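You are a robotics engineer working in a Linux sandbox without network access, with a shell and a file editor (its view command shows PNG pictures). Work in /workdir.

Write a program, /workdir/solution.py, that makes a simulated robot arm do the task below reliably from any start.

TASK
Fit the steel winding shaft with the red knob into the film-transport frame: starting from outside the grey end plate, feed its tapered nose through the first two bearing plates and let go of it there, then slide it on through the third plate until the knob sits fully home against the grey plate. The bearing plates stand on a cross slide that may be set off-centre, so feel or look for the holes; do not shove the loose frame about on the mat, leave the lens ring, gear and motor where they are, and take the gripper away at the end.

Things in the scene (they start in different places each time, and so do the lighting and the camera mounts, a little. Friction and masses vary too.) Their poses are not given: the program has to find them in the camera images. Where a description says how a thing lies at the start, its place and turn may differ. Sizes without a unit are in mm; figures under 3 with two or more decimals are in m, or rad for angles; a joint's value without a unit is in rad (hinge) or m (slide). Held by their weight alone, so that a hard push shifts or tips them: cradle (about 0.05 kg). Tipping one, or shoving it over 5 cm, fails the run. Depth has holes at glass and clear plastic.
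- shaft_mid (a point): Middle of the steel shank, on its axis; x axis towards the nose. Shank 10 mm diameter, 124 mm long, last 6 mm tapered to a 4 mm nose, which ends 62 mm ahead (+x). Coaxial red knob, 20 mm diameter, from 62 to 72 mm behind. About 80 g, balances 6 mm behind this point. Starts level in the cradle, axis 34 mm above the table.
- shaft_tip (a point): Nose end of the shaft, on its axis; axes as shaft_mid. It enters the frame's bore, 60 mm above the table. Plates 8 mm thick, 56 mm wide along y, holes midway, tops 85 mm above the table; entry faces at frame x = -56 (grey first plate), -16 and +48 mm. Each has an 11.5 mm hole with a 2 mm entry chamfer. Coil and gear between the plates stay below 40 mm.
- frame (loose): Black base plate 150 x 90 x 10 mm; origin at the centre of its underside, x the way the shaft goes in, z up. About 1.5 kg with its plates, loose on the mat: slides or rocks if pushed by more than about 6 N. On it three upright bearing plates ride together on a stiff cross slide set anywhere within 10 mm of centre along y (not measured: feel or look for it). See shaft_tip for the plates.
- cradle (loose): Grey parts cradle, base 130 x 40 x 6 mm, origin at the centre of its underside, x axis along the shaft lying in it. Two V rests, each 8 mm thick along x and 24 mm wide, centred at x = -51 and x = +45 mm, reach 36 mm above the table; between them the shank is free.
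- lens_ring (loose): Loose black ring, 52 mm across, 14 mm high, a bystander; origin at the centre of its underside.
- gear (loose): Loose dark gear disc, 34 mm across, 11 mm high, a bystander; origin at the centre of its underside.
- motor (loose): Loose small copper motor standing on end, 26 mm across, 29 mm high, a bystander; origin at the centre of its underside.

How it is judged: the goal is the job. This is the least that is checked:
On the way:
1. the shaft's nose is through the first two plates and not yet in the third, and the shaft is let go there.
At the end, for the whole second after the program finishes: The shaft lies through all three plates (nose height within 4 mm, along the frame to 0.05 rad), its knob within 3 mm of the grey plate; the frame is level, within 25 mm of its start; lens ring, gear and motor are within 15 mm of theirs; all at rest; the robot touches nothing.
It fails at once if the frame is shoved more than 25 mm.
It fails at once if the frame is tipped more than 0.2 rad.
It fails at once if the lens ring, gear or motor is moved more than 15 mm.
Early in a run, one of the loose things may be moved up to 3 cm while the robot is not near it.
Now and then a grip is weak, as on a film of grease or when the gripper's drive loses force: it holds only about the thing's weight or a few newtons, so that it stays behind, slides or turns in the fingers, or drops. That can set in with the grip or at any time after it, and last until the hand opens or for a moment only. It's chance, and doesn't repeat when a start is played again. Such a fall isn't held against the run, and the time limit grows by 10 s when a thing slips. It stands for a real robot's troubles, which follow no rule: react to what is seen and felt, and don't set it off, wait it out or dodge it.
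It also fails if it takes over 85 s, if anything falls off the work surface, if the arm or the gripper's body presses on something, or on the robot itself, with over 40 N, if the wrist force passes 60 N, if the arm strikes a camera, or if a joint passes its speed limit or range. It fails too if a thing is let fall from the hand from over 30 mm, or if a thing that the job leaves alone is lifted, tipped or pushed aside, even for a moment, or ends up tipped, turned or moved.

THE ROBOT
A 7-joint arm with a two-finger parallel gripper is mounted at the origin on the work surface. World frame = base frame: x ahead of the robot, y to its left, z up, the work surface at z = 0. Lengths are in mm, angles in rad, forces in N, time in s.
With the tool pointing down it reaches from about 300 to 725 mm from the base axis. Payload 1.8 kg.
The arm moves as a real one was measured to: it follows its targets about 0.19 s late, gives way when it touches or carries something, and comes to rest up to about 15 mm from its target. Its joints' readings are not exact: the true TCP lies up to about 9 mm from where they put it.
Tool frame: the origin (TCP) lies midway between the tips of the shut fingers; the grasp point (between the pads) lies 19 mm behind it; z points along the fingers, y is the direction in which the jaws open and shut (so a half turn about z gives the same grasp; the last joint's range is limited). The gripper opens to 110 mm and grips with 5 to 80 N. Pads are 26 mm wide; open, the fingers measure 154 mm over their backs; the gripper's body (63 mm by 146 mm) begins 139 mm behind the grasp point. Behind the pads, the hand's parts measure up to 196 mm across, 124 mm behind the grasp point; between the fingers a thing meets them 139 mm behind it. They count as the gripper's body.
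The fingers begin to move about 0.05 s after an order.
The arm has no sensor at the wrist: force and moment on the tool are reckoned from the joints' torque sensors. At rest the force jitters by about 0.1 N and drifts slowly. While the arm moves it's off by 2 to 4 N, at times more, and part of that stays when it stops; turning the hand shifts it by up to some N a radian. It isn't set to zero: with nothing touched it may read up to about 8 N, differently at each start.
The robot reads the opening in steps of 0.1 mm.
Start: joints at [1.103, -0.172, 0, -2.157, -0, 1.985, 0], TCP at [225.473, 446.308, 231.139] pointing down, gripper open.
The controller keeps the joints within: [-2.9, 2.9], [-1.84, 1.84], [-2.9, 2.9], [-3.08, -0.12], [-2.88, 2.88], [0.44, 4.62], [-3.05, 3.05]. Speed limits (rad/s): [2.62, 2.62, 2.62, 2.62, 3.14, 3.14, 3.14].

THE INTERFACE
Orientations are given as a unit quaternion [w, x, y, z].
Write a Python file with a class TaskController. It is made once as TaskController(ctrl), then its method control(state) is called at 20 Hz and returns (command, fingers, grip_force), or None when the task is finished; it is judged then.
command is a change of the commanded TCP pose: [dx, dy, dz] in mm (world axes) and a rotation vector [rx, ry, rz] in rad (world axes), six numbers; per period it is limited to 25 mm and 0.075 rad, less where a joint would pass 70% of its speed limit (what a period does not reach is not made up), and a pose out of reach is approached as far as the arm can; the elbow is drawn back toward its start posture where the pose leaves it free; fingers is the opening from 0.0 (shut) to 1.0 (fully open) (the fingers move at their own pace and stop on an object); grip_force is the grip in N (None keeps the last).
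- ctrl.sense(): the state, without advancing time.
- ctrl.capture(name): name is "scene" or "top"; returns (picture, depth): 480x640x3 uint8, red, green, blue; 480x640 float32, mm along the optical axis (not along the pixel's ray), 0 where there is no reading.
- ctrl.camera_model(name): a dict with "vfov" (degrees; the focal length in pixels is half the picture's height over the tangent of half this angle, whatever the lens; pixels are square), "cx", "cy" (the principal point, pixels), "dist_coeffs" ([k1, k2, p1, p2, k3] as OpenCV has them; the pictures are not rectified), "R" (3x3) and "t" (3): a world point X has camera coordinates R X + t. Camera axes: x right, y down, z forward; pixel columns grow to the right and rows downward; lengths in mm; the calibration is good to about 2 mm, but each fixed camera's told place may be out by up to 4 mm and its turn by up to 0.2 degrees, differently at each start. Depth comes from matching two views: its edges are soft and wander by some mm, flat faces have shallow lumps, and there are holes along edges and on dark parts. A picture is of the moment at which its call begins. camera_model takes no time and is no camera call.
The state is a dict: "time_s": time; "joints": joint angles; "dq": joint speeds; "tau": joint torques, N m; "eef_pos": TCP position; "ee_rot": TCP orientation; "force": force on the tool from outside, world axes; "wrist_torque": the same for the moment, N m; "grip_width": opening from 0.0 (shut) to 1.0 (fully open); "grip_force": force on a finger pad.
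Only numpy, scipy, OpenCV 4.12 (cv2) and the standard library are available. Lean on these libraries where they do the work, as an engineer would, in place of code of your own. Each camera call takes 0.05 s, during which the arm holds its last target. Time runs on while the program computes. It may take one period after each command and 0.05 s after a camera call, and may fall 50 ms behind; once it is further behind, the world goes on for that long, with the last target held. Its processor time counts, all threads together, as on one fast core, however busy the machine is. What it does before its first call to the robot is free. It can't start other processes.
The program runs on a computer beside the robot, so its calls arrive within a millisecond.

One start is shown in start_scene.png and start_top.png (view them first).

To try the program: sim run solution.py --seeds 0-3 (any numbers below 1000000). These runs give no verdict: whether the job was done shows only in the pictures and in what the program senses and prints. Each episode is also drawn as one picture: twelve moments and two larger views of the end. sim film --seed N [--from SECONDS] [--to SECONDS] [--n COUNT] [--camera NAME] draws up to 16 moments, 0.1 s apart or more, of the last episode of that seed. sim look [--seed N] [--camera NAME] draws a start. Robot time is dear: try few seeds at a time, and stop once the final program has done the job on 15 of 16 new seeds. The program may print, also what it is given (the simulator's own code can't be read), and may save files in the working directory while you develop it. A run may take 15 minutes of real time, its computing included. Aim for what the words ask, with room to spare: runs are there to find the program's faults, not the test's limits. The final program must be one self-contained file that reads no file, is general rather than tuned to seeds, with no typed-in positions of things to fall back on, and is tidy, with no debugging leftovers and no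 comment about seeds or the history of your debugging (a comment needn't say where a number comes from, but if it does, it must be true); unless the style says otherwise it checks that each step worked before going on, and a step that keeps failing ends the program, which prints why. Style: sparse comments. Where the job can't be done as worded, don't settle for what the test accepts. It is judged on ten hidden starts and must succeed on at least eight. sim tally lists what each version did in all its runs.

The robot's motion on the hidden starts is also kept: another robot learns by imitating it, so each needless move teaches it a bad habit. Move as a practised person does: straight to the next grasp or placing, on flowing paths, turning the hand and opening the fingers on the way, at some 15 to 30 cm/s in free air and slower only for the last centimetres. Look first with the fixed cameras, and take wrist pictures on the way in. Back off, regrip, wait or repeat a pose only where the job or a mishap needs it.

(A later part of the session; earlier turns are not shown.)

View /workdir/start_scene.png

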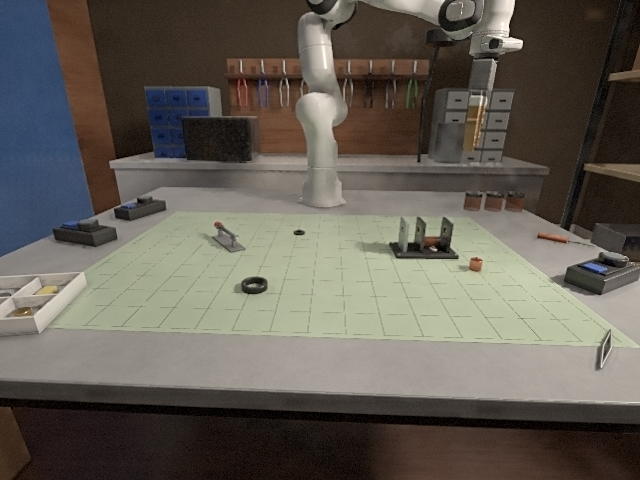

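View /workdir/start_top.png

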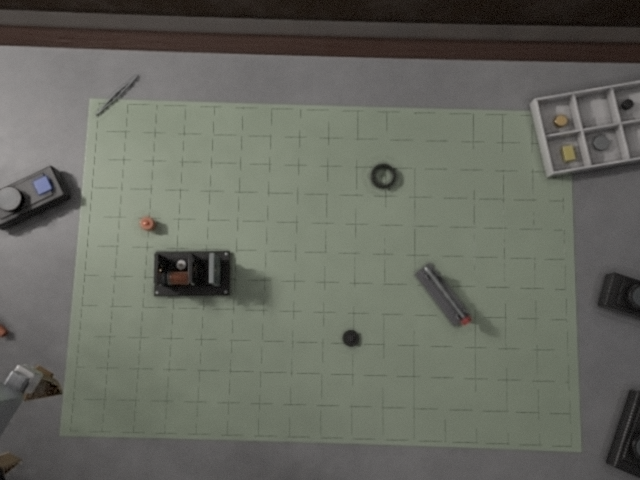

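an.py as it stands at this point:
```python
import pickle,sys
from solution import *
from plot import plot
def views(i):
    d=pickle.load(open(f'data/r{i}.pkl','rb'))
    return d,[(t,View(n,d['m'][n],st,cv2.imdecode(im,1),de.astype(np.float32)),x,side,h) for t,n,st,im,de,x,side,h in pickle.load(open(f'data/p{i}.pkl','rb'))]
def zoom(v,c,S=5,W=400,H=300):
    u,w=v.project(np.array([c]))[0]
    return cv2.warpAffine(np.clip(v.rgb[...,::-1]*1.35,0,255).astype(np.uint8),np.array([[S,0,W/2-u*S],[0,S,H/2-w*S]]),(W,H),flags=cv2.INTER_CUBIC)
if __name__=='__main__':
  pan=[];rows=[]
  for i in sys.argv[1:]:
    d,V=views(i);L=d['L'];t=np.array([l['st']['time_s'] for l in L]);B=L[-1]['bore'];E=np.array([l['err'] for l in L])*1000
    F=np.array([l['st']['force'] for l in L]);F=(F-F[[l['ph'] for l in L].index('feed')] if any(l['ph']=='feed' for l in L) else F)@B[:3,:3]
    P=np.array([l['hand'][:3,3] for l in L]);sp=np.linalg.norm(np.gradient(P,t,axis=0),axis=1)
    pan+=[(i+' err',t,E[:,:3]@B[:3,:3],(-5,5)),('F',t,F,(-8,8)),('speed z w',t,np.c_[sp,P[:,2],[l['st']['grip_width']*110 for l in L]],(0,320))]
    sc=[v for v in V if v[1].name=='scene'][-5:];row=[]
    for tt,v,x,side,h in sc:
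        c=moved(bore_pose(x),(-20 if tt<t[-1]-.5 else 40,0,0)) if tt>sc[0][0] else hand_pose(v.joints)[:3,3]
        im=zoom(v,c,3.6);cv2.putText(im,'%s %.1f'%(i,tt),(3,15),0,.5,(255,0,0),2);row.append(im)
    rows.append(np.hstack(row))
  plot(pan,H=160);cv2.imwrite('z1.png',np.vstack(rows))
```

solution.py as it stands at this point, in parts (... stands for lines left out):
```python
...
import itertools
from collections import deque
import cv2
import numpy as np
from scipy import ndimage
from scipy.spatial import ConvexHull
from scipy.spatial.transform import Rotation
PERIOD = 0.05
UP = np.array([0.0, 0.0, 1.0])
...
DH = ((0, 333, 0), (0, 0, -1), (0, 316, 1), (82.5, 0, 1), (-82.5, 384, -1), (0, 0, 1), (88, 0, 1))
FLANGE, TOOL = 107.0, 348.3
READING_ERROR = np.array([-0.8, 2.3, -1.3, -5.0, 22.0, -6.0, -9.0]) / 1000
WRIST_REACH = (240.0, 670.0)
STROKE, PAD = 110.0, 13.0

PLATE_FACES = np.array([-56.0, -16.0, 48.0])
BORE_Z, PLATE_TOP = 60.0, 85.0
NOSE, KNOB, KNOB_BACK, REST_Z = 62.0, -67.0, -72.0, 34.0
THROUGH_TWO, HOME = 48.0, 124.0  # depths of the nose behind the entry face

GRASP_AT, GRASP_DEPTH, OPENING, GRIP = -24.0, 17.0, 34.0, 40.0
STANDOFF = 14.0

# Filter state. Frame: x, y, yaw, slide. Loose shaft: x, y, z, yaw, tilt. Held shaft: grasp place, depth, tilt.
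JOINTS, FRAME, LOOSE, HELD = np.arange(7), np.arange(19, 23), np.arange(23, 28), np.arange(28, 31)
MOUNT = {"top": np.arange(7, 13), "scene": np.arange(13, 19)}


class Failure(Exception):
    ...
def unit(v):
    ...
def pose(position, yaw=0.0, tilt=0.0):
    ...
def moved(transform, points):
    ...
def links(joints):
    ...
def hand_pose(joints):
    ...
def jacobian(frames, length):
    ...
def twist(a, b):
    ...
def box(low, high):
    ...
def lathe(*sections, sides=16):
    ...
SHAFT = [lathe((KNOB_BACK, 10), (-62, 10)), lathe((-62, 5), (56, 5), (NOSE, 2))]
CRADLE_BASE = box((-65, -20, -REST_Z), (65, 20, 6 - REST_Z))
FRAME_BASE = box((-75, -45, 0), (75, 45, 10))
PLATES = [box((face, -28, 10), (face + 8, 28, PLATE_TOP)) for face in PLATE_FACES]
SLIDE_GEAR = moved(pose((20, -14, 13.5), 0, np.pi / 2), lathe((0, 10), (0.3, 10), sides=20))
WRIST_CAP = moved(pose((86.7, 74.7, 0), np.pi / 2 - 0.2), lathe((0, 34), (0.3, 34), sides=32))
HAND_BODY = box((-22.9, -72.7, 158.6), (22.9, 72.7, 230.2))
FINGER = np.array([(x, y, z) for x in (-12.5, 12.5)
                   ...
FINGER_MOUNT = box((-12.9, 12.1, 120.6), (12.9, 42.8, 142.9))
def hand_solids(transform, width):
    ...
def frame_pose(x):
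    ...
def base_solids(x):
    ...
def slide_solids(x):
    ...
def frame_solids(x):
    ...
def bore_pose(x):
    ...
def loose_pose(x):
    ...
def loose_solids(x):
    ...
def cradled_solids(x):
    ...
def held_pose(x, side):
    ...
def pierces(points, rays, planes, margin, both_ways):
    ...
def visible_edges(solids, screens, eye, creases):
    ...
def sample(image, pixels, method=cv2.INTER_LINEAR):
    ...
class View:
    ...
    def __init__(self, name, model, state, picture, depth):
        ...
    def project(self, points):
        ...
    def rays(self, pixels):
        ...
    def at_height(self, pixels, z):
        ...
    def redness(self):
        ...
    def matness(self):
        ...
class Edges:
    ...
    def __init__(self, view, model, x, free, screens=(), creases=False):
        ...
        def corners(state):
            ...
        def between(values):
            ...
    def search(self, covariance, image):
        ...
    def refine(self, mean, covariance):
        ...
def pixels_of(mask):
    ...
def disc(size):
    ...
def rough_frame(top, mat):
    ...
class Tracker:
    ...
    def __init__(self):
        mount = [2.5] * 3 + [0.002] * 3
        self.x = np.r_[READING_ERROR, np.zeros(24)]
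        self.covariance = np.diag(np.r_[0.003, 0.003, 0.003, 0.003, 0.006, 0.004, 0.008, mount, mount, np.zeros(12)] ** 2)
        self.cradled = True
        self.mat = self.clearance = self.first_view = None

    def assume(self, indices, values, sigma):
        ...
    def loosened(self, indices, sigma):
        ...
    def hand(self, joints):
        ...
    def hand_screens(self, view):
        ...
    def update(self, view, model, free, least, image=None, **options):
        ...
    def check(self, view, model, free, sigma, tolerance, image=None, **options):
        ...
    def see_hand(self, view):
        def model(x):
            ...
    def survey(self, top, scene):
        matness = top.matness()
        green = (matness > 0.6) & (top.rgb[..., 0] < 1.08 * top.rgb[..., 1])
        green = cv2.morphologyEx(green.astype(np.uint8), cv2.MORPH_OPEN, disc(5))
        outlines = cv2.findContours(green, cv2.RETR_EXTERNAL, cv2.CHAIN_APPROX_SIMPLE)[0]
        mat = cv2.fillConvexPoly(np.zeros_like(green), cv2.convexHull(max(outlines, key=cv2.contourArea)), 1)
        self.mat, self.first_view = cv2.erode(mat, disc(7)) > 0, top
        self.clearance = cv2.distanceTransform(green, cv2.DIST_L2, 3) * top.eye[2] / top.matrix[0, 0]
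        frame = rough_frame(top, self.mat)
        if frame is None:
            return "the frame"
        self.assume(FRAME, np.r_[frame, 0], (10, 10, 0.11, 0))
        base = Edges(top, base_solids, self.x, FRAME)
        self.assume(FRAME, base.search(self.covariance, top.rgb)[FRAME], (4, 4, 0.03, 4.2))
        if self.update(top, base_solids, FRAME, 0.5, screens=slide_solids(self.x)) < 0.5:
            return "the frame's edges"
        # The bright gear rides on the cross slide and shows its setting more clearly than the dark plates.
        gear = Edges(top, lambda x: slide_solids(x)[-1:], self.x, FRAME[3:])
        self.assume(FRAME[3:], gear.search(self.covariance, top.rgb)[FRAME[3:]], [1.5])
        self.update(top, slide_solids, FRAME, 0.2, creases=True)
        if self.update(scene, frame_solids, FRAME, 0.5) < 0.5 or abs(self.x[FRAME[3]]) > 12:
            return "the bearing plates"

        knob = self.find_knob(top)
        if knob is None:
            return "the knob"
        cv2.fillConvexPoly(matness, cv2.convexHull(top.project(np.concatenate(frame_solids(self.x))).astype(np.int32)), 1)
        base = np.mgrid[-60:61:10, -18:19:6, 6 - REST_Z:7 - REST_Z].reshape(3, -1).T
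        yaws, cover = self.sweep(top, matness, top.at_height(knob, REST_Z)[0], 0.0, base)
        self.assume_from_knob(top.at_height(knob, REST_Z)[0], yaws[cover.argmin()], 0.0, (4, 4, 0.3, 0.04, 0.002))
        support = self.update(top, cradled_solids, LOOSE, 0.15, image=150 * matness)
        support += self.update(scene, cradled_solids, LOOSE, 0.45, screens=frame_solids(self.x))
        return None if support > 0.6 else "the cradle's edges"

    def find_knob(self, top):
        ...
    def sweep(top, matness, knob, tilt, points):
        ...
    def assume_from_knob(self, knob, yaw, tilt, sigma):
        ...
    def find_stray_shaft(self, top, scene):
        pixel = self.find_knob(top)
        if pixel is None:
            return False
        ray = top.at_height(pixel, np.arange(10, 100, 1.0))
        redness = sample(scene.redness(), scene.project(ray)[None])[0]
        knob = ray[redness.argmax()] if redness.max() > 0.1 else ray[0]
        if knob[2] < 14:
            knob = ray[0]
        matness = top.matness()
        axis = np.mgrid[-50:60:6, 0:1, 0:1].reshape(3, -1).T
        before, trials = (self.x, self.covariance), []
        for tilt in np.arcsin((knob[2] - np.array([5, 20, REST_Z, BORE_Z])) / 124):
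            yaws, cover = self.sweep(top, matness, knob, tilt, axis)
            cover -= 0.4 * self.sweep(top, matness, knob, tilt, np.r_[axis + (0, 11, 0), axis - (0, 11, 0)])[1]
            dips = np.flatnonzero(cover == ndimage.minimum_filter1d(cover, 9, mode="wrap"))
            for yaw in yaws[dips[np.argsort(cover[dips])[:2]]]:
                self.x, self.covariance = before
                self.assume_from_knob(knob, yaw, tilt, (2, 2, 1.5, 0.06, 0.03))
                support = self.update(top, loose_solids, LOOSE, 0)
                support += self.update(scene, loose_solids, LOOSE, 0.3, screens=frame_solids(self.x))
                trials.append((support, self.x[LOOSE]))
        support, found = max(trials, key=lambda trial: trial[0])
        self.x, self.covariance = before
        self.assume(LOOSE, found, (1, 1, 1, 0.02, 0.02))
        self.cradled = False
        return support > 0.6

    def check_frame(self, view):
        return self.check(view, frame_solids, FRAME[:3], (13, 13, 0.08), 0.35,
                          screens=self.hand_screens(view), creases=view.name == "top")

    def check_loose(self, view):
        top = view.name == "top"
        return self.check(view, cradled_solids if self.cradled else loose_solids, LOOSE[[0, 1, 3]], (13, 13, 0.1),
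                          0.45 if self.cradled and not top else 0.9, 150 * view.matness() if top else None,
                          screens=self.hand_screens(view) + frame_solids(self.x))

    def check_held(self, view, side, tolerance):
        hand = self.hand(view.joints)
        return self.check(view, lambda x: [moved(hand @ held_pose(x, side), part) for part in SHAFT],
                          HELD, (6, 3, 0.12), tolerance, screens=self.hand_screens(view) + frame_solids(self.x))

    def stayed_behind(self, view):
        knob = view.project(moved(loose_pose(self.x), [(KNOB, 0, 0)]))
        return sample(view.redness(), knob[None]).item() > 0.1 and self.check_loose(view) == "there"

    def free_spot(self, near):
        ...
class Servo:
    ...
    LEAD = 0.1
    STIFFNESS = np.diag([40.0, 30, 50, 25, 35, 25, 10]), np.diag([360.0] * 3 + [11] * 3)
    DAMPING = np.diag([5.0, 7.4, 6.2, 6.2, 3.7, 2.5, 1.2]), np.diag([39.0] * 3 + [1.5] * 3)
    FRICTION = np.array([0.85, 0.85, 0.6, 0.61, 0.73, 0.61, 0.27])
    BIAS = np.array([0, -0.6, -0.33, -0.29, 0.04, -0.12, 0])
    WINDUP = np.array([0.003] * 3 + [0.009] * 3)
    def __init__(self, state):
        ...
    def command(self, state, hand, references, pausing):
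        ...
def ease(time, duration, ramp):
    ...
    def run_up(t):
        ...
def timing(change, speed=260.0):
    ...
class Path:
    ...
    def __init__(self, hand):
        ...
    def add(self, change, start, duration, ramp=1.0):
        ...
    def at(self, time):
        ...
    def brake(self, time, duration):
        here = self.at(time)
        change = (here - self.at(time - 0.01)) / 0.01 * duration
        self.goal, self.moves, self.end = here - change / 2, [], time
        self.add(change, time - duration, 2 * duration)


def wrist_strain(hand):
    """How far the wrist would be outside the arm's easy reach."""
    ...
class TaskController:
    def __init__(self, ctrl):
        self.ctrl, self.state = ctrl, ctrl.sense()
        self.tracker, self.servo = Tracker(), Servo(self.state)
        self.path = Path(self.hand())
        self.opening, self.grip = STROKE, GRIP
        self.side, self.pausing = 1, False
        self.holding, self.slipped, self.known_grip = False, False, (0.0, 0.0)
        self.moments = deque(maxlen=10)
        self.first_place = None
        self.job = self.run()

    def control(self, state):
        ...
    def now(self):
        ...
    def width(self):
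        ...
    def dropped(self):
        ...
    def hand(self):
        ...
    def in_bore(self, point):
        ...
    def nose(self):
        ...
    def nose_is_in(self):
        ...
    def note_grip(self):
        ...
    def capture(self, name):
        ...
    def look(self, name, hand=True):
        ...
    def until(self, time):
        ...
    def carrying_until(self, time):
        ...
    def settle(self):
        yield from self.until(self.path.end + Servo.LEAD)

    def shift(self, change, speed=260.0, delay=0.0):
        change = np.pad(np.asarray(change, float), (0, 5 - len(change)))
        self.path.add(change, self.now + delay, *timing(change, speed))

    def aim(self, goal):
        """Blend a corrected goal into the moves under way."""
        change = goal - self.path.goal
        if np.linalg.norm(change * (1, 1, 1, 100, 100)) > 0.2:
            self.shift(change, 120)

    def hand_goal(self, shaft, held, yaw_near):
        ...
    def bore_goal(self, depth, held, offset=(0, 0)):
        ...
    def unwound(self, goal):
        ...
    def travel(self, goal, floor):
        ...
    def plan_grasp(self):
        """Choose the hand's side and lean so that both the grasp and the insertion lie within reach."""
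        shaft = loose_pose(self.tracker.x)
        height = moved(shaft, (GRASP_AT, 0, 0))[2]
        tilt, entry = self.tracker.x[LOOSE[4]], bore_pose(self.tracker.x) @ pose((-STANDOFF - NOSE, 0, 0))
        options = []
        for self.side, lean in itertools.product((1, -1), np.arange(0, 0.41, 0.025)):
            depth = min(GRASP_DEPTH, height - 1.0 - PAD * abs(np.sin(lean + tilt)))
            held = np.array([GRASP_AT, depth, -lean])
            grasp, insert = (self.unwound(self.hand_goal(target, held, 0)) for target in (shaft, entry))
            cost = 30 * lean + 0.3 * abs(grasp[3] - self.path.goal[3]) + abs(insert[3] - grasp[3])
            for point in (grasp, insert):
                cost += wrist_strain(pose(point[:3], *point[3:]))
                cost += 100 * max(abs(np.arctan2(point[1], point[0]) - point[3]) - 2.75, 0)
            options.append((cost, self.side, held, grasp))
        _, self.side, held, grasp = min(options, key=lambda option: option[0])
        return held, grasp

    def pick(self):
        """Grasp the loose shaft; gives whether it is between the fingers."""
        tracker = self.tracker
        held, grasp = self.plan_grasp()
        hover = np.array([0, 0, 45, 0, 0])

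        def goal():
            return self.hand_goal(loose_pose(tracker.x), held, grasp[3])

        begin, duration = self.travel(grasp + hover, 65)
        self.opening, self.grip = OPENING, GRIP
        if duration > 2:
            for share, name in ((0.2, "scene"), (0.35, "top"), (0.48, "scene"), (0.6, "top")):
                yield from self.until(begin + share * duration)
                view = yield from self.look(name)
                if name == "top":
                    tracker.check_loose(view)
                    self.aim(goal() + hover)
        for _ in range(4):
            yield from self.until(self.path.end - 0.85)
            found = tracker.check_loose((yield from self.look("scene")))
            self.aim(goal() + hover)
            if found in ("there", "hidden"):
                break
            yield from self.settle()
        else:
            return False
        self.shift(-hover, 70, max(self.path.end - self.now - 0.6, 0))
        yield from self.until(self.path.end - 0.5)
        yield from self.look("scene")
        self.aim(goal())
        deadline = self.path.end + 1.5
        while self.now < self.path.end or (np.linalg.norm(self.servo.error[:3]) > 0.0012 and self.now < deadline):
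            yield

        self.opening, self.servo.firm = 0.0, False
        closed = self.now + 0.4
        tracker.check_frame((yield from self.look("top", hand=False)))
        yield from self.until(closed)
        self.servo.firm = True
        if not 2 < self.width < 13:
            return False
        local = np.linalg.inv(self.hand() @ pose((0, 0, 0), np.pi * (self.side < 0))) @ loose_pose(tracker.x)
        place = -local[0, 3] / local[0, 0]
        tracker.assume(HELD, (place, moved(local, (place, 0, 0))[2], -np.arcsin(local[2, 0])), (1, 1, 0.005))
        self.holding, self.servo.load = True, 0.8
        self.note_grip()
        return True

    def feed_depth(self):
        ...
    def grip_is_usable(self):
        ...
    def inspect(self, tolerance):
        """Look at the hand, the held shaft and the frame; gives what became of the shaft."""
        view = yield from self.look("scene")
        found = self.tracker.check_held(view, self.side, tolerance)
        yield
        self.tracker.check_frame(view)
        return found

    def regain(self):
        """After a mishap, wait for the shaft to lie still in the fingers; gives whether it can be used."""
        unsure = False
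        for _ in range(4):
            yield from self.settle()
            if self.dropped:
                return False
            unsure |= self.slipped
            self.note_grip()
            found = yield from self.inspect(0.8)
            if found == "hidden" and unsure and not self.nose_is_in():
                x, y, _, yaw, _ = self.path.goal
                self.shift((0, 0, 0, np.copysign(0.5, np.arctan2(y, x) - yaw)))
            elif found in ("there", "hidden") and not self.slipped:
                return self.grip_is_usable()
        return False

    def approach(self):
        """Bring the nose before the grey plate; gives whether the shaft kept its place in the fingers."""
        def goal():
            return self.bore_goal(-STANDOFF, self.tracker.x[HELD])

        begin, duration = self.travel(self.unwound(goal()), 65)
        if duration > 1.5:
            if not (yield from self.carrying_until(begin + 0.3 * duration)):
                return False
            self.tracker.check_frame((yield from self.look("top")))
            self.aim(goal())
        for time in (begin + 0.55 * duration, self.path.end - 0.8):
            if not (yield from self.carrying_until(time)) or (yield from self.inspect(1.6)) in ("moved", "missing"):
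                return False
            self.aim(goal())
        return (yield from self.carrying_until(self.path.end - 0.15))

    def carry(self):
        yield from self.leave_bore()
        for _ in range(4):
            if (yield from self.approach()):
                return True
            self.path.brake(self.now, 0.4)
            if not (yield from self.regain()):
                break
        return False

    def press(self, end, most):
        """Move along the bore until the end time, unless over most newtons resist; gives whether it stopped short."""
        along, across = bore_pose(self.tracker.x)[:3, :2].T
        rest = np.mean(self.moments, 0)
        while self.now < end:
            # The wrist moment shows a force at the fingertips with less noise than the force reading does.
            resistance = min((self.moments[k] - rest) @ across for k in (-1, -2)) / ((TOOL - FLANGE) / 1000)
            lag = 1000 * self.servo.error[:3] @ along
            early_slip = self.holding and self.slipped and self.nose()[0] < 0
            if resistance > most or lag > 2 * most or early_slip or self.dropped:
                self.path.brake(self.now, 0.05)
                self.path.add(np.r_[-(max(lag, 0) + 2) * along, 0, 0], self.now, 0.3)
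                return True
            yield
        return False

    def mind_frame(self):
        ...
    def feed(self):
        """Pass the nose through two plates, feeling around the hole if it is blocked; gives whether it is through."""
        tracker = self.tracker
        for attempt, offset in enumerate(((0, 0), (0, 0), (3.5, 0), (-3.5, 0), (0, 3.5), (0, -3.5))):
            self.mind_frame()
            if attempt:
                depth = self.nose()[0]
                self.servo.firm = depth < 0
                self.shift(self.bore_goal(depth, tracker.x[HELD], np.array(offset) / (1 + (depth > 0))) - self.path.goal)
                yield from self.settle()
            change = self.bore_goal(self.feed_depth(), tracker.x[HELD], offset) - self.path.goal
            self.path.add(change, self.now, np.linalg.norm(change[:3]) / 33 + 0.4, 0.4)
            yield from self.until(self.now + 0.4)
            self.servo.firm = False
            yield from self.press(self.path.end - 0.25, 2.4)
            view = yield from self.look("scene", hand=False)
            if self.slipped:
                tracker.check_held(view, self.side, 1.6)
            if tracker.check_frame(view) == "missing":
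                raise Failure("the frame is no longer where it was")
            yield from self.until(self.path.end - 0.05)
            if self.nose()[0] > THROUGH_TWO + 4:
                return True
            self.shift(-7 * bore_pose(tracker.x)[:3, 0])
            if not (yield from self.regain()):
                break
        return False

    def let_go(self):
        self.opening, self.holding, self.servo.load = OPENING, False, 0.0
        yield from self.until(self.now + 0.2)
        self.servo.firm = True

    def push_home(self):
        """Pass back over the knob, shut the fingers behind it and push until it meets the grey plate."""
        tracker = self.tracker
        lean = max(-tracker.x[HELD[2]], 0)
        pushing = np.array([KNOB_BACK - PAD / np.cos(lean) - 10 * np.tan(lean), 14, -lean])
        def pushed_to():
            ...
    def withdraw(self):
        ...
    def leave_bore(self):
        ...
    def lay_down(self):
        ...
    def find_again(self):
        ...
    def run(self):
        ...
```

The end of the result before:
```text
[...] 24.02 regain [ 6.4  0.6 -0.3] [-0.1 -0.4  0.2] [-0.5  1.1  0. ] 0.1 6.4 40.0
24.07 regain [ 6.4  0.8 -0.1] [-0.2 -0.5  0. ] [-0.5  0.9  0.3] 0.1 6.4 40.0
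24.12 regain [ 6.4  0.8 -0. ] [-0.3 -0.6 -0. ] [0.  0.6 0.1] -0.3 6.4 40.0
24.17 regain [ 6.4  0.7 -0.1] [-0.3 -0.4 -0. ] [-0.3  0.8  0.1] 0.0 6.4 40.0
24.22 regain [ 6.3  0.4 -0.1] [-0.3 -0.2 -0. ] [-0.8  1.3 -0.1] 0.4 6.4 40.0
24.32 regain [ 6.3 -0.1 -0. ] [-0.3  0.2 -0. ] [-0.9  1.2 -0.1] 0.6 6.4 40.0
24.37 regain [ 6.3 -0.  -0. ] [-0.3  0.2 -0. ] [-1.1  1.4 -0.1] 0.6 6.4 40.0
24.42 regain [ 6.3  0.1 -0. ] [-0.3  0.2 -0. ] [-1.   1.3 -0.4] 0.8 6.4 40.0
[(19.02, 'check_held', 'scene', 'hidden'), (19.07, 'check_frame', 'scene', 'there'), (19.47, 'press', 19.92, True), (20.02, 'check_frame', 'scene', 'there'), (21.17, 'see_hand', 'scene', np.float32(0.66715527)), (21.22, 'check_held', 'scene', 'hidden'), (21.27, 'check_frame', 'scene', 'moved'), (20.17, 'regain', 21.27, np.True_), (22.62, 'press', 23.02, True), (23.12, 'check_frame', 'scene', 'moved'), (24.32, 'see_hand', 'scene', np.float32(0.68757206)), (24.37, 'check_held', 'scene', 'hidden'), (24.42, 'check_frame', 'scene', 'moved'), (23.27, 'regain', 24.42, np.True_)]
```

```bash
cd /workdir && cat > t22.py <<'E'
import glob,os
from an import *
np.set_printoptions(precision=2,suppress=True,linewidth=200)
for f in sorted(glob.glob('data/r*.pkl'),key=os.path.getmtime):
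    i=f[6:-4]
    try: d,V=views(i)
    except Exception as e: print(i,'skip');continue
    L=d['L'];t=np.array([l['st']['time_s'] for l in L])
    op=[l['st']['grip_force'] for l in L if l['ph']=='pick' and l['st']['grip_width']*110>33]
    pr=[e for e in d['ev'] if e[1]=='press']
    if not pr: continue
    e=pr[0];k=np.searchsorted(t,e[0]-.01);k2=np.searchsorted(t,e[2]);M=np.array([l['st']['wrist_torque'] for l in L]);r=(M[k:k2]-M[k-9:k+1].mean(0))@L[k]['bore'][:3,1]/.241
    print(i,'open force %.2f'%max(op),'single %.1f mean2 %.1f min2 %.1f'%(r.max(),((r[1:]+r[:-1])/2).max(),np.minimum(r[1:],r[:-1]).max()),e[3],end=' | ')
    vv=[v for v in V if v[0]>e[2] and v[1].name=='scene'][0]
    tt,v,x,side,h=vv
    for dp in (0,-8,-20):
        T=Tracker();T.x=x.copy();T.covariance=d['cov'];T.x[HELD[0]]+=dp;hand=T.hand(v.joints)
        res=T.check(v,lambda x:[moved(hand@held_pose(x,side),p) for p in SHAFT],HELD[:1],(10,),1.2,screens=T.hand_screens(v)+frame_solids(T.x))
        print(res,'%.1f'%(T.x-x)[HELD[0]],end='; ')
    print('yaw %.2f'%x[FRAME[2]])
E
OMP_NUM_THREADS=1 python3 t22.py
```

```text
52497 open force 0.00 single 0.7 mean2 0.7 min2 0.6 False | hidden 0.0; hidden -8.0; hidden -20.0; yaw 0.53
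54271 open force 0.00 single 2.1 mean2 2.0 min2 2.0 False | there 0.0; there -8.0; moved -3.0; yaw 1.11
54080 open force 0.00 single 1.4 mean2 1.0 min2 0.7 False | there 0.0; moved -2.1; there -20.0; yaw 4.60
53853 open force 0.00 single 1.0 mean2 1.0 min2 0.9 False | there 0.0; moved -1.0; moved -0.9; yaw 1.64
51903 open force 0.00 single 0.1 mean2 -0.1 min2 -0.3 False | there 0.0; missing -8.0; moved -2.7; yaw 4.03
51969 open force 0.00 single 0.1 mean2 0.1 min2 0.0 False | there 0.0; missing -8.0; missing -20.0; yaw 3.09
53839 open force 0.00 single 0.8 mean2 0.8 min2 0.7 False | hidden 0.0; hidden -8.0; hidden -20.0; yaw -0.32
52256 open force 0.00 single 2.6 mean2 2.4 min2 2.3 False | there 0.0; moved 0.1; moved -0.0; yaw 2.11
53436 open force 0.00 single 0.3 mean2 0.2 min2 0.1 False | hidden 0.0; hidden -8.0; hidden -20.0; yaw 0.73
51683 open force 0.12 single 1.6 mean2 1.4 min2 1.2 True | hidden 0.0; hidden -8.0; hidden -20.0; yaw 0.33
54490 open force 4.62 single 1.3 mean2 1.0 min2 0.8 False | hidden 0.0; hidden -8.0; hidden -20.0; yaw -0.01
52032 open force 2.40 single 2.0 mean2 1.9 min2 1.9 False | there 0.0; moved -2.2; moved -2.2; yaw 1.45
53723 open force 0.00 single 0.6 mean2 0.6 min2 0.6 False | there 0.0; there -8.0; there -20.0; yaw -3.08
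```

```bash
cd /workdir && cat > t23.py <<'E'
import glob,os,pickle,sys
from solution import *
np.set_printoptions(precision=1,suppress=True,linewidth=250)
for i in sys.argv[1:]:
    d=pickle.load(open(f'data/r{i}.pkl','rb'))
    L=d['L'];t=np.array([l['st']['time_s'] for l in L])
    e=[e for e in d['ev'] if e[1]=='press'][0];k=np.searchsorted(t,e[0]-.01);k2=np.searchsorted(t,e[2]);M=np.array([l['st']['wrist_torque'] for l in L]);B=L[k]['bore'];m=(M[k:k2]-M[k-9:k+1].mean(0))@B[:3,:3]/.241
    F=np.array([l['st']['force'] for l in L]);F=(F[k:k2]-F[k-9:k+1].mean(0))@B[:3,:3]
    n=np.array([moved(np.linalg.inv(B)@l['hand']@l['held'],(62,0,0)) for l in L[k:k2]])
    print(i);print(' depth',np.round(n[::2,0]).astype(int));print(' res',m[::2,1]);print(' side',m[::2,0]);print(' Fx',F[::2,0]);print(' Fz',F[::2,2])
E
python3 t23.py 52256 54271 52032 54080 51903
```

```text
52256
 depth [-12  -8  -4  -1   1   4   8  11  15  18  21  25  28  31  34  38  41  44  47  51  54  57]
 res [0.7 0.9 0.9 1.3 1.6 1.  1.  0.8 0.6 0.5 1.5 1.5 1.  1.6 1.8 2.3 2.2 2.1 1.1 1.  0.6 0.3]
 side [-0.5 -0.9 -0.1  0.1  0.  -0.4 -0.   0.8  0.3  0.1 -0.8 -0.7 -0.1 -0.1 -0.6  0.  -0.5 -0.4  0.4  0.5  0.   0.3]
 Fx [-1.2 -1.4 -1.1 -1.9 -1.8 -1.1 -1.1 -0.6 -0.4 -0.4 -1.9 -1.9 -1.2 -1.7 -2.2 -2.7 -2.7 -2.3 -1.2 -0.8 -0.8 -0.5]
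 Fz [-0.3 -0.9 -0.  -0.6  0.8  0.4  1.2  1.5  1.1  0.7  0.1  0.7  0.7  0.9  0.6  1.   1.   1.6  0.9  1.6  0.2 -0.5]
54271
 depth [-10  -6  -2   0   3   6  10  14  17  20  23  27  31  34  37  40  44  47  50  53  57  60  63  66  68  68]
 res [0.1 0.5 0.9 1.4 1.  0.7 0.9 0.5 0.4 1.5 2.1 0.7 0.8 0.3 1.2 1.2 2.  1.9 1.3 2.1 0.9 0.5 1.4 0.7 0.1 0.4]
 side [-0.3 -0.   0.8  0.6  0.   0.3  0.2 -0.1  0.4  0.1  0.5  0.4  0.8 -0.2 -0.5  0.4  0.  -0.3 -0.2  0.1  0.4 -0.4 -0.7  0.2  0.   0.3]
 Fx [ 0.  -0.5 -1.2 -2.  -1.4 -1.1 -1.3 -0.6 -0.5 -2.2 -2.8 -1.  -1.1 -0.3 -1.5 -1.6 -3.  -2.6 -1.7 -3.  -1.2 -0.7 -1.9 -0.8 -0.1 -0.5]
 Fz [0.8 0.9 1.6 1.3 1.2 1.  0.9 0.5 0.5 1.1 0.8 1.4 2.5 1.  0.4 0.7 1.3 0.8 1.6 2.2 1.1 1.  0.7 1.6 0.8 0.9]
52032
 depth [-12  -7  -3   0   3   6   9  13  17  19  22  26  30  33  36  39  42  46  49  52  55  59]
 res [-0.2 -0.7 -0.9 -0.   0.6 -0.1  1.4  0.2 -0.4 -0.4  0.1  0.9  1.1  0.8  0.8  0.5  0.6  1.9  1.6  0.6  1.2  0.1]
 side [-0.2  0.3  0.2  0.4  0.4 -0.1  0.8  0.2 -0.   0.2  0.3  1.   0.8  0.4  0.4  0.6  1.1  0.9  0.9  0.   0.4  0. ]
 Fx [-1.3 -1.3 -2.5 -1.2 -0.3 -0.8 -1.4 -1.8 -1.4 -1.6 -1.3 -1.1 -1.7 -1.6 -0.7 -1.  -2.2 -0.8  0.1 -0.1 -0.7 -1.6]
 Fz [-0.1  0.2 -0.5 -0.9 -0.8  0.  -2.5 -1.1 -0.4 -0.4 -0.8 -1.6 -2.4 -1.8 -1.2 -1.2 -1.7 -2.6 -1.9 -0.8 -1.5 -0.8]
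54080
 depth [-11  -7  -3  -1   2   6  10  13  16  19  23  26  29  32  36  39  42  46  49  52  55  59  62  65  67  67]
 res [ 0.2 -0.1  0.4  0.5  0.4  1.4  0.5  0.3  0.5  0.9  0.8  0.8  0.5  0.5  0.4  0.5  0.5  0.7  0.4  0.5  0.4  0.3  0.5  0.1 -0.2  0.2]
 side [0.2 0.3 0.3 0.3 0.2 0.9 0.5 0.6 0.8 0.8 0.8 0.8 0.5 0.5 0.6 0.7 0.6 0.7 0.6 0.7 0.6 0.6 0.6 0.7 0.6 0.8]
 Fx [ 0.1  0.1  0.1 -0.3 -0.8 -1.8 -0.6 -0.1 -1.  -0.9 -1.5 -0.6  0.5 -0.5  0.3 -0.5 -0.2 -0.5  1.3  0.6  0.6  0.2 -0.9  0.1  0.6 -0.4]
 Fz [-0.3 -0.3 -1.8 -1.3 -0.3 -1.6 -1.4 -1.  -1.1 -1.9 -2.  -2.4 -1.9 -1.3 -1.3 -1.3 -1.4 -2.2 -1.5 -1.4 -1.1 -1.2 -0.9 -0.6  0.1 -0.1]
51903
 depth [-10  -5  -2   0   4   7  10  14  16  20  24  27  30  33  37  40  43  46  50  53  56  60  63]
 res [-0.  -0.7 -0.8 -0.9  0.1 -0.4 -0.7 -0.6  0.1 -0.5 -0.6 -0.9 -0.4 -0.4 -0.7 -0.5 -0.5 -0.4 -0.3 -0.7 -1.1 -0.9 -0.7]
 side [-0.  -0.7  0.1  0.7  0.7  0.7  1.1  0.8  0.8  1.3  0.7  0.7  0.8  1.   0.7  0.7  1.   0.2 -0.  -0.4 -0.8  0.2  0.1]
 Fx [-0.1 -0.6 -0.6 -1.4 -0.4 -0.4 -0.5 -0.7  0.2 -0.7 -0.4 -1.1 -0.6 -0.3 -0.8 -0.6 -0.6 -0.6 -0.3 -0.8 -1.8 -1.2 -0.8]
 Fz [ 0.4 -1.  -1.3 -0.6 -0.4 -0.2 -1.2 -1.3 -1.3 -2.  -1.3 -0.  -0.3 -0.3 -0.2  0.2 -0.7  0.2  0.5  0.   0.2 -0.5 -1.4]
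```

```bash
cd /workdir && cp solution.py sol_v4.py && cat > ed.py <<'E'
s=open('solution.py').read()
def rep(a,b):
    global s
    assert s.count(a)==1,(s.count(a),a)
    s=s.replace(a,b)
def between(a,b,new):
    global s
    i=s.index(a);j=s.index(b,i);s=s[:i]+new+s[j:]
rep('''GRASP_AT, GRASP_DEPTH, OPENING, GRIP = -24.0, 17.0, 34.0, 40.0
STANDOFF = 14.0
''','''GRASP_AT, GRASP_DEPTH, GRIP = -24.0, 17.0, 40.0
OPENING, NARROW_OPENING = 34.0, 22.0
STANDOFF, FEED_SPEED, WARY_FEED_SPEED = 14.0, 33.0, 18.0
''')
rep('''        self.covariance = np.diag(np.r_[0.003, 0.003, 0.003, 0.003, 0.006, 0.004, 0.008, mount, mount, np.zeros(12)] ** 2)
        self.cradled = True
''','''        joints = [0.003] * 4 + [0.006, 0.004, 0.008]
        self.covariance = np.diag(np.r_[joints, mount, mount, np.zeros(12)] ** 2)
        self.cradled, self.grasp_at = True, GRASP_AT
''')
rep('''        self.x, self.covariance = before
        self.assume(LOOSE, found, (1, 1, 1, 0.02, 0.02))
        self.cradled = False
        return support > 0.6
''','''        self.x, self.covariance = before
        self.assume(LOOSE, self.resting(top, found), (1, 1, 0.3, 0.02, 0.004))
        self.cradled, self.grasp_at = False, self.roomiest_place(top, matness)
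        return support > 0.6

    def resting(self, top, loose):
        """The same shaft in the top view, with each low end set on the mat or on the frame's base."""
        ends = moved(pose(loose[:3], *loose[3:]), [(KNOB, 0, 0), (56, 0, 0)])
        on_base = np.all(np.abs(moved(np.linalg.inv(frame_pose(self.x)), ends)[:, :2]) < FRAME_BASE[-1, :2], 1)
        lowest = np.array([10, 5]) + FRAME_BASE[-1, 2] * on_base
        knob, nose = top.at_height(top.project(ends), np.where(ends[:, 2] < lowest + 4, lowest, ends[:, 2]))
        axis = unit(nose - knob)
        return np.r_[knob - KNOB * axis, np.arctan2(axis[1], axis[0]), -np.arcsin(axis[2])]

    def roomiest_place(self, top, matness):
        """Where along the shank both fingertips find bare mat."""
        places = np.arange(-46, -15, 2.0)
        tips = np.array([(x, y, 0) for x in range(-15, 16, 5) for y in (-19, -15, -11, 11, 15, 19)])
        world = np.array([moved(loose_pose(self.x), tips + (place, 0, 0)) for place in places])
        return places[np.argmax(sample(matness, top.project(world)).mean(1) - 0.002 * np.abs(places - GRASP_AT))]
''')
rep('''    def check_held(self, view, side, tolerance):
        hand = self.hand(view.joints)
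        return self.check(view, lambda x: [moved(hand @ held_pose(x, side), part) for part in SHAFT],
                          HELD, (6, 3, 0.12), tolerance, screens=self.hand_screens(view) + frame_solids(self.x))
''','''    def check_held(self, view, side, tolerance, sigma=(6, 3, 0.12)):
        hand = self.hand(view.joints)
        return self.check(view, lambda x: [moved(hand @ held_pose(x, side), part) for part in SHAFT],
                          HELD[:len(sigma)], sigma, tolerance, screens=self.hand_screens(view) + frame_solids(self.x))
''')
rep('''        self.add(change, time - duration, 2 * duration)
''','''        self.add(change, time - duration, 2 * duration)

    def jump(self, time, change):
        self.goal, self.moves, self.end = self.at(time) + change, [], time + 0.15
''')
rep('''        self.side, self.pausing = 1, False
''','''        self.side, self.pausing, self.feed_speed = 1, False, FEED_SPEED
''')
rep('''    def aim(self, goal):''','''    def recoil(self, away, gap):
        """Stop at once and give way."""
        lag = (self.hand()[:3, 3] - self.path.at(self.now)[:3]) @ away
        self.path.jump(self.now, np.r_[(max(lag, 0) + gap) * away, 0, 0])

    def aim(self, goal):''')
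rep('''        shaft = loose_pose(self.tracker.x)
        height = moved(shaft, (GRASP_AT, 0, 0))[2]
''','''        shaft, place = loose_pose(self.tracker.x), self.tracker.grasp_at
        height = moved(shaft, (place, 0, 0))[2]
''')
rep("held = np.array([GRASP_AT, depth, -lean])","held = np.array([place, depth, -lean])")
rep("        hover = np.array([0, 0, 45, 0, 0])\n","        hover = np.array([0, 0, min(45, np.linalg.norm(grasp[:3] - self.path.goal[:3])), 0, 0])\n")
rep("self.opening, self.grip = OPENING, GRIP\n        if duration","self.opening, self.grip = OPENING if tracker.cradled else NARROW_OPENING, GRIP\n        if duration")
rep("self.shift(-hover, 70, max(","self.shift(-hover, 70 if tracker.cradled else 35, max(")
rep('''self.now < deadline):
            yield
''','''self.now < deadline):
            if self.state["grip_force"] > 1:
                self.recoil(UP, 1.5)
                yield from self.settle()
                break
            yield
''')
rep("        if not 2 < self.width < 13:\n",'        if not 2 < self.width < 13 or self.state["grip_force"] < GRIP / 2:\n')
rep('''        self.note_grip()
        return True

    def feed_depth''','''        self.note_grip()
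        return tracker.cradled or (yield from self.regain(doubt=True))

    def feed_depth''')
rep('"""Grasp the loose shaft; gives whether it is between the fingers."""','"""Grasp the loose shaft; gives whether it is well held."""')
between("    def regain(self):","    def approach",'''    def show_shaft(self):
        """Hold the shaft above the plates and across the scene camera's line of sight."""
        x, y, z, yaw, tilt = self.path.goal
        dx, dy, _ = self.tracker.scene_eye - (x, y, z)
        turns = np.arange(-1.6, 1.61, 0.1)
        usable = (np.abs(np.sin(yaw + turns - np.arctan2(dy, dx))) > 0.7) & (np.abs(np.arctan2(y, x) - yaw - turns) < 2.7)
        self.travel(np.array([x, y, max(z, 105), yaw + turns[np.argmin(np.abs(turns) - 9 * usable)], tilt]), 105)
        yield from self.settle()

    def regain(self, doubt=False):
        """After a mishap, see how the shaft lies in the fingers; gives whether it can be used."""
        self.feed_speed, shown = WARY_FEED_SPEED, False
        for _ in range(5):
            yield from self.settle()
            if self.dropped:
                return False
            doubt |= self.slipped
            self.note_grip()
            found = yield from self.inspect(0.8)
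            if found == "missing":
                continue
            if doubt and not shown and not self.nose_is_in() and self.grip_is_usable():
                shown = True
                yield from self.show_shaft()
            elif found != "moved" and not self.slipped:
                return self.grip_is_usable()
        return False

''')
rep("            if not (yield from self.regain()):\n                break\n        return False\n\n    def press","            if not (yield from self.regain(doubt=True)):\n                break\n        return False\n\n    def press")
rep('''                self.path.brake(self.now, 0.05)
                self.path.add(np.r_[-(max(lag, 0) + 2) * along, 0, 0], self.now, 0.3)
''','''                self.recoil(-along, 2)
''')
between("            change = self.bore_goal(self.feed_depth()","    def let_go",'''            change = self.bore_goal(self.feed_depth(), tracker.x[HELD], offset) - self.path.goal
            start, duration = self.now, np.linalg.norm(change[:3]) / self.feed_speed + 0.4
            self.path.add(change, start, duration, 0.4)
            yield from self.until(start + 0.4)
            self.servo.firm = False
            if (yield from self.press(start + 0.4 * duration, 2.2)) or (yield from self.press(self.path.end - 0.25, 2.2)):
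                yield from self.settle()
            view = yield from self.look("scene", hand=False)
            if self.nose_is_in() and not self.dropped:
                tracker.check_held(view, self.side, 1.2, sigma=(10,))
            if tracker.check_frame(view) == "missing":
                raise Failure("the frame is no longer where it was")
            yield from self.until(self.path.end - 0.05)
            if self.dropped:
                break
            if self.nose()[0] > THROUGH_TWO + 4:
                return True
            if self.nose()[0] > 12:
                self.shift(-7 * bore_pose(tracker.x)[:3, 0])
                ready = yield from self.regain()
            else:
                yield from self.leave_bore()
                ready = (yield from self.regain(doubt=attempt == 0)) and (yield from self.carry())
            if not ready:
                break
        return False

''')
between("        for attempt, offset in enumerate(((0, 0)","            change = self.bore_goal(self.feed_depth()",'''        for attempt, offset in enumerate(np.array([(0, 0), (0, 0), (0, -3.5), (0, 3.5), (3.5, 0), (-3.5, 0)])):
            self.mind_frame()
            if offset.any():
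                depth = self.nose()[0]
                offset /= 1 + (depth > 0)
                self.shift(self.bore_goal(depth, tracker.x[HELD], offset) - self.path.goal)
                yield from self.settle()
''')
rep("self.mat = self.clearance = self.first_view = None","self.mat = self.clearance = self.first_view = self.scene_eye = None")
rep("self.mat, self.first_view = cv2.erode(mat, disc(7)) > 0, top","self.mat, self.first_view, self.scene_eye = cv2.erode(mat, disc(7)) > 0, top, scene.eye")
open('solution.py','w').write(s)
E
python3 ed.py && cat > t24.py <<'E'
from an import *
np.set_printoptions(precision=2,suppress=True,linewidth=200)
for i,t0 in(('54490',9.8),('51683',14.4),('52032',10.6)):
    d,V=views(i);T=Tracker();T.survey(V[0][1],V[1][1]);k=[k for k,v in enumerate(V) if v[0]>t0-.2 and v[1].name=='top'][0]
    T.x=V[k][2].copy();print(i,T.find_stray_shaft(V[k][1],V[k+1][1]),T.x[LOOSE],T.grasp_at,T.scene_eye)
E
OMP_NUM_THREADS=1 python3 t24.py; awk 'length>120{print FILENAME": "FNR": "length}' solution.py
```

```text
54490 True [472.86 -79.09   7.27   1.27   0.04] -32.0 [1283.9    15.53  340.95]
51683 True [391.01  96.03  12.74   0.3   -0.04] -24.0 [1253.2    35.05  338.51]
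52032 True [634.7  -73.04   7.26   1.46   0.04] -22.0 [1284.08   52.15  336.33]
solution.py: 386: 124
solution.py: 438: 122
solution.py: 754: 124
solution.py: 762: 121
solution.py: 878: 122
solution.py: 965: 122
```

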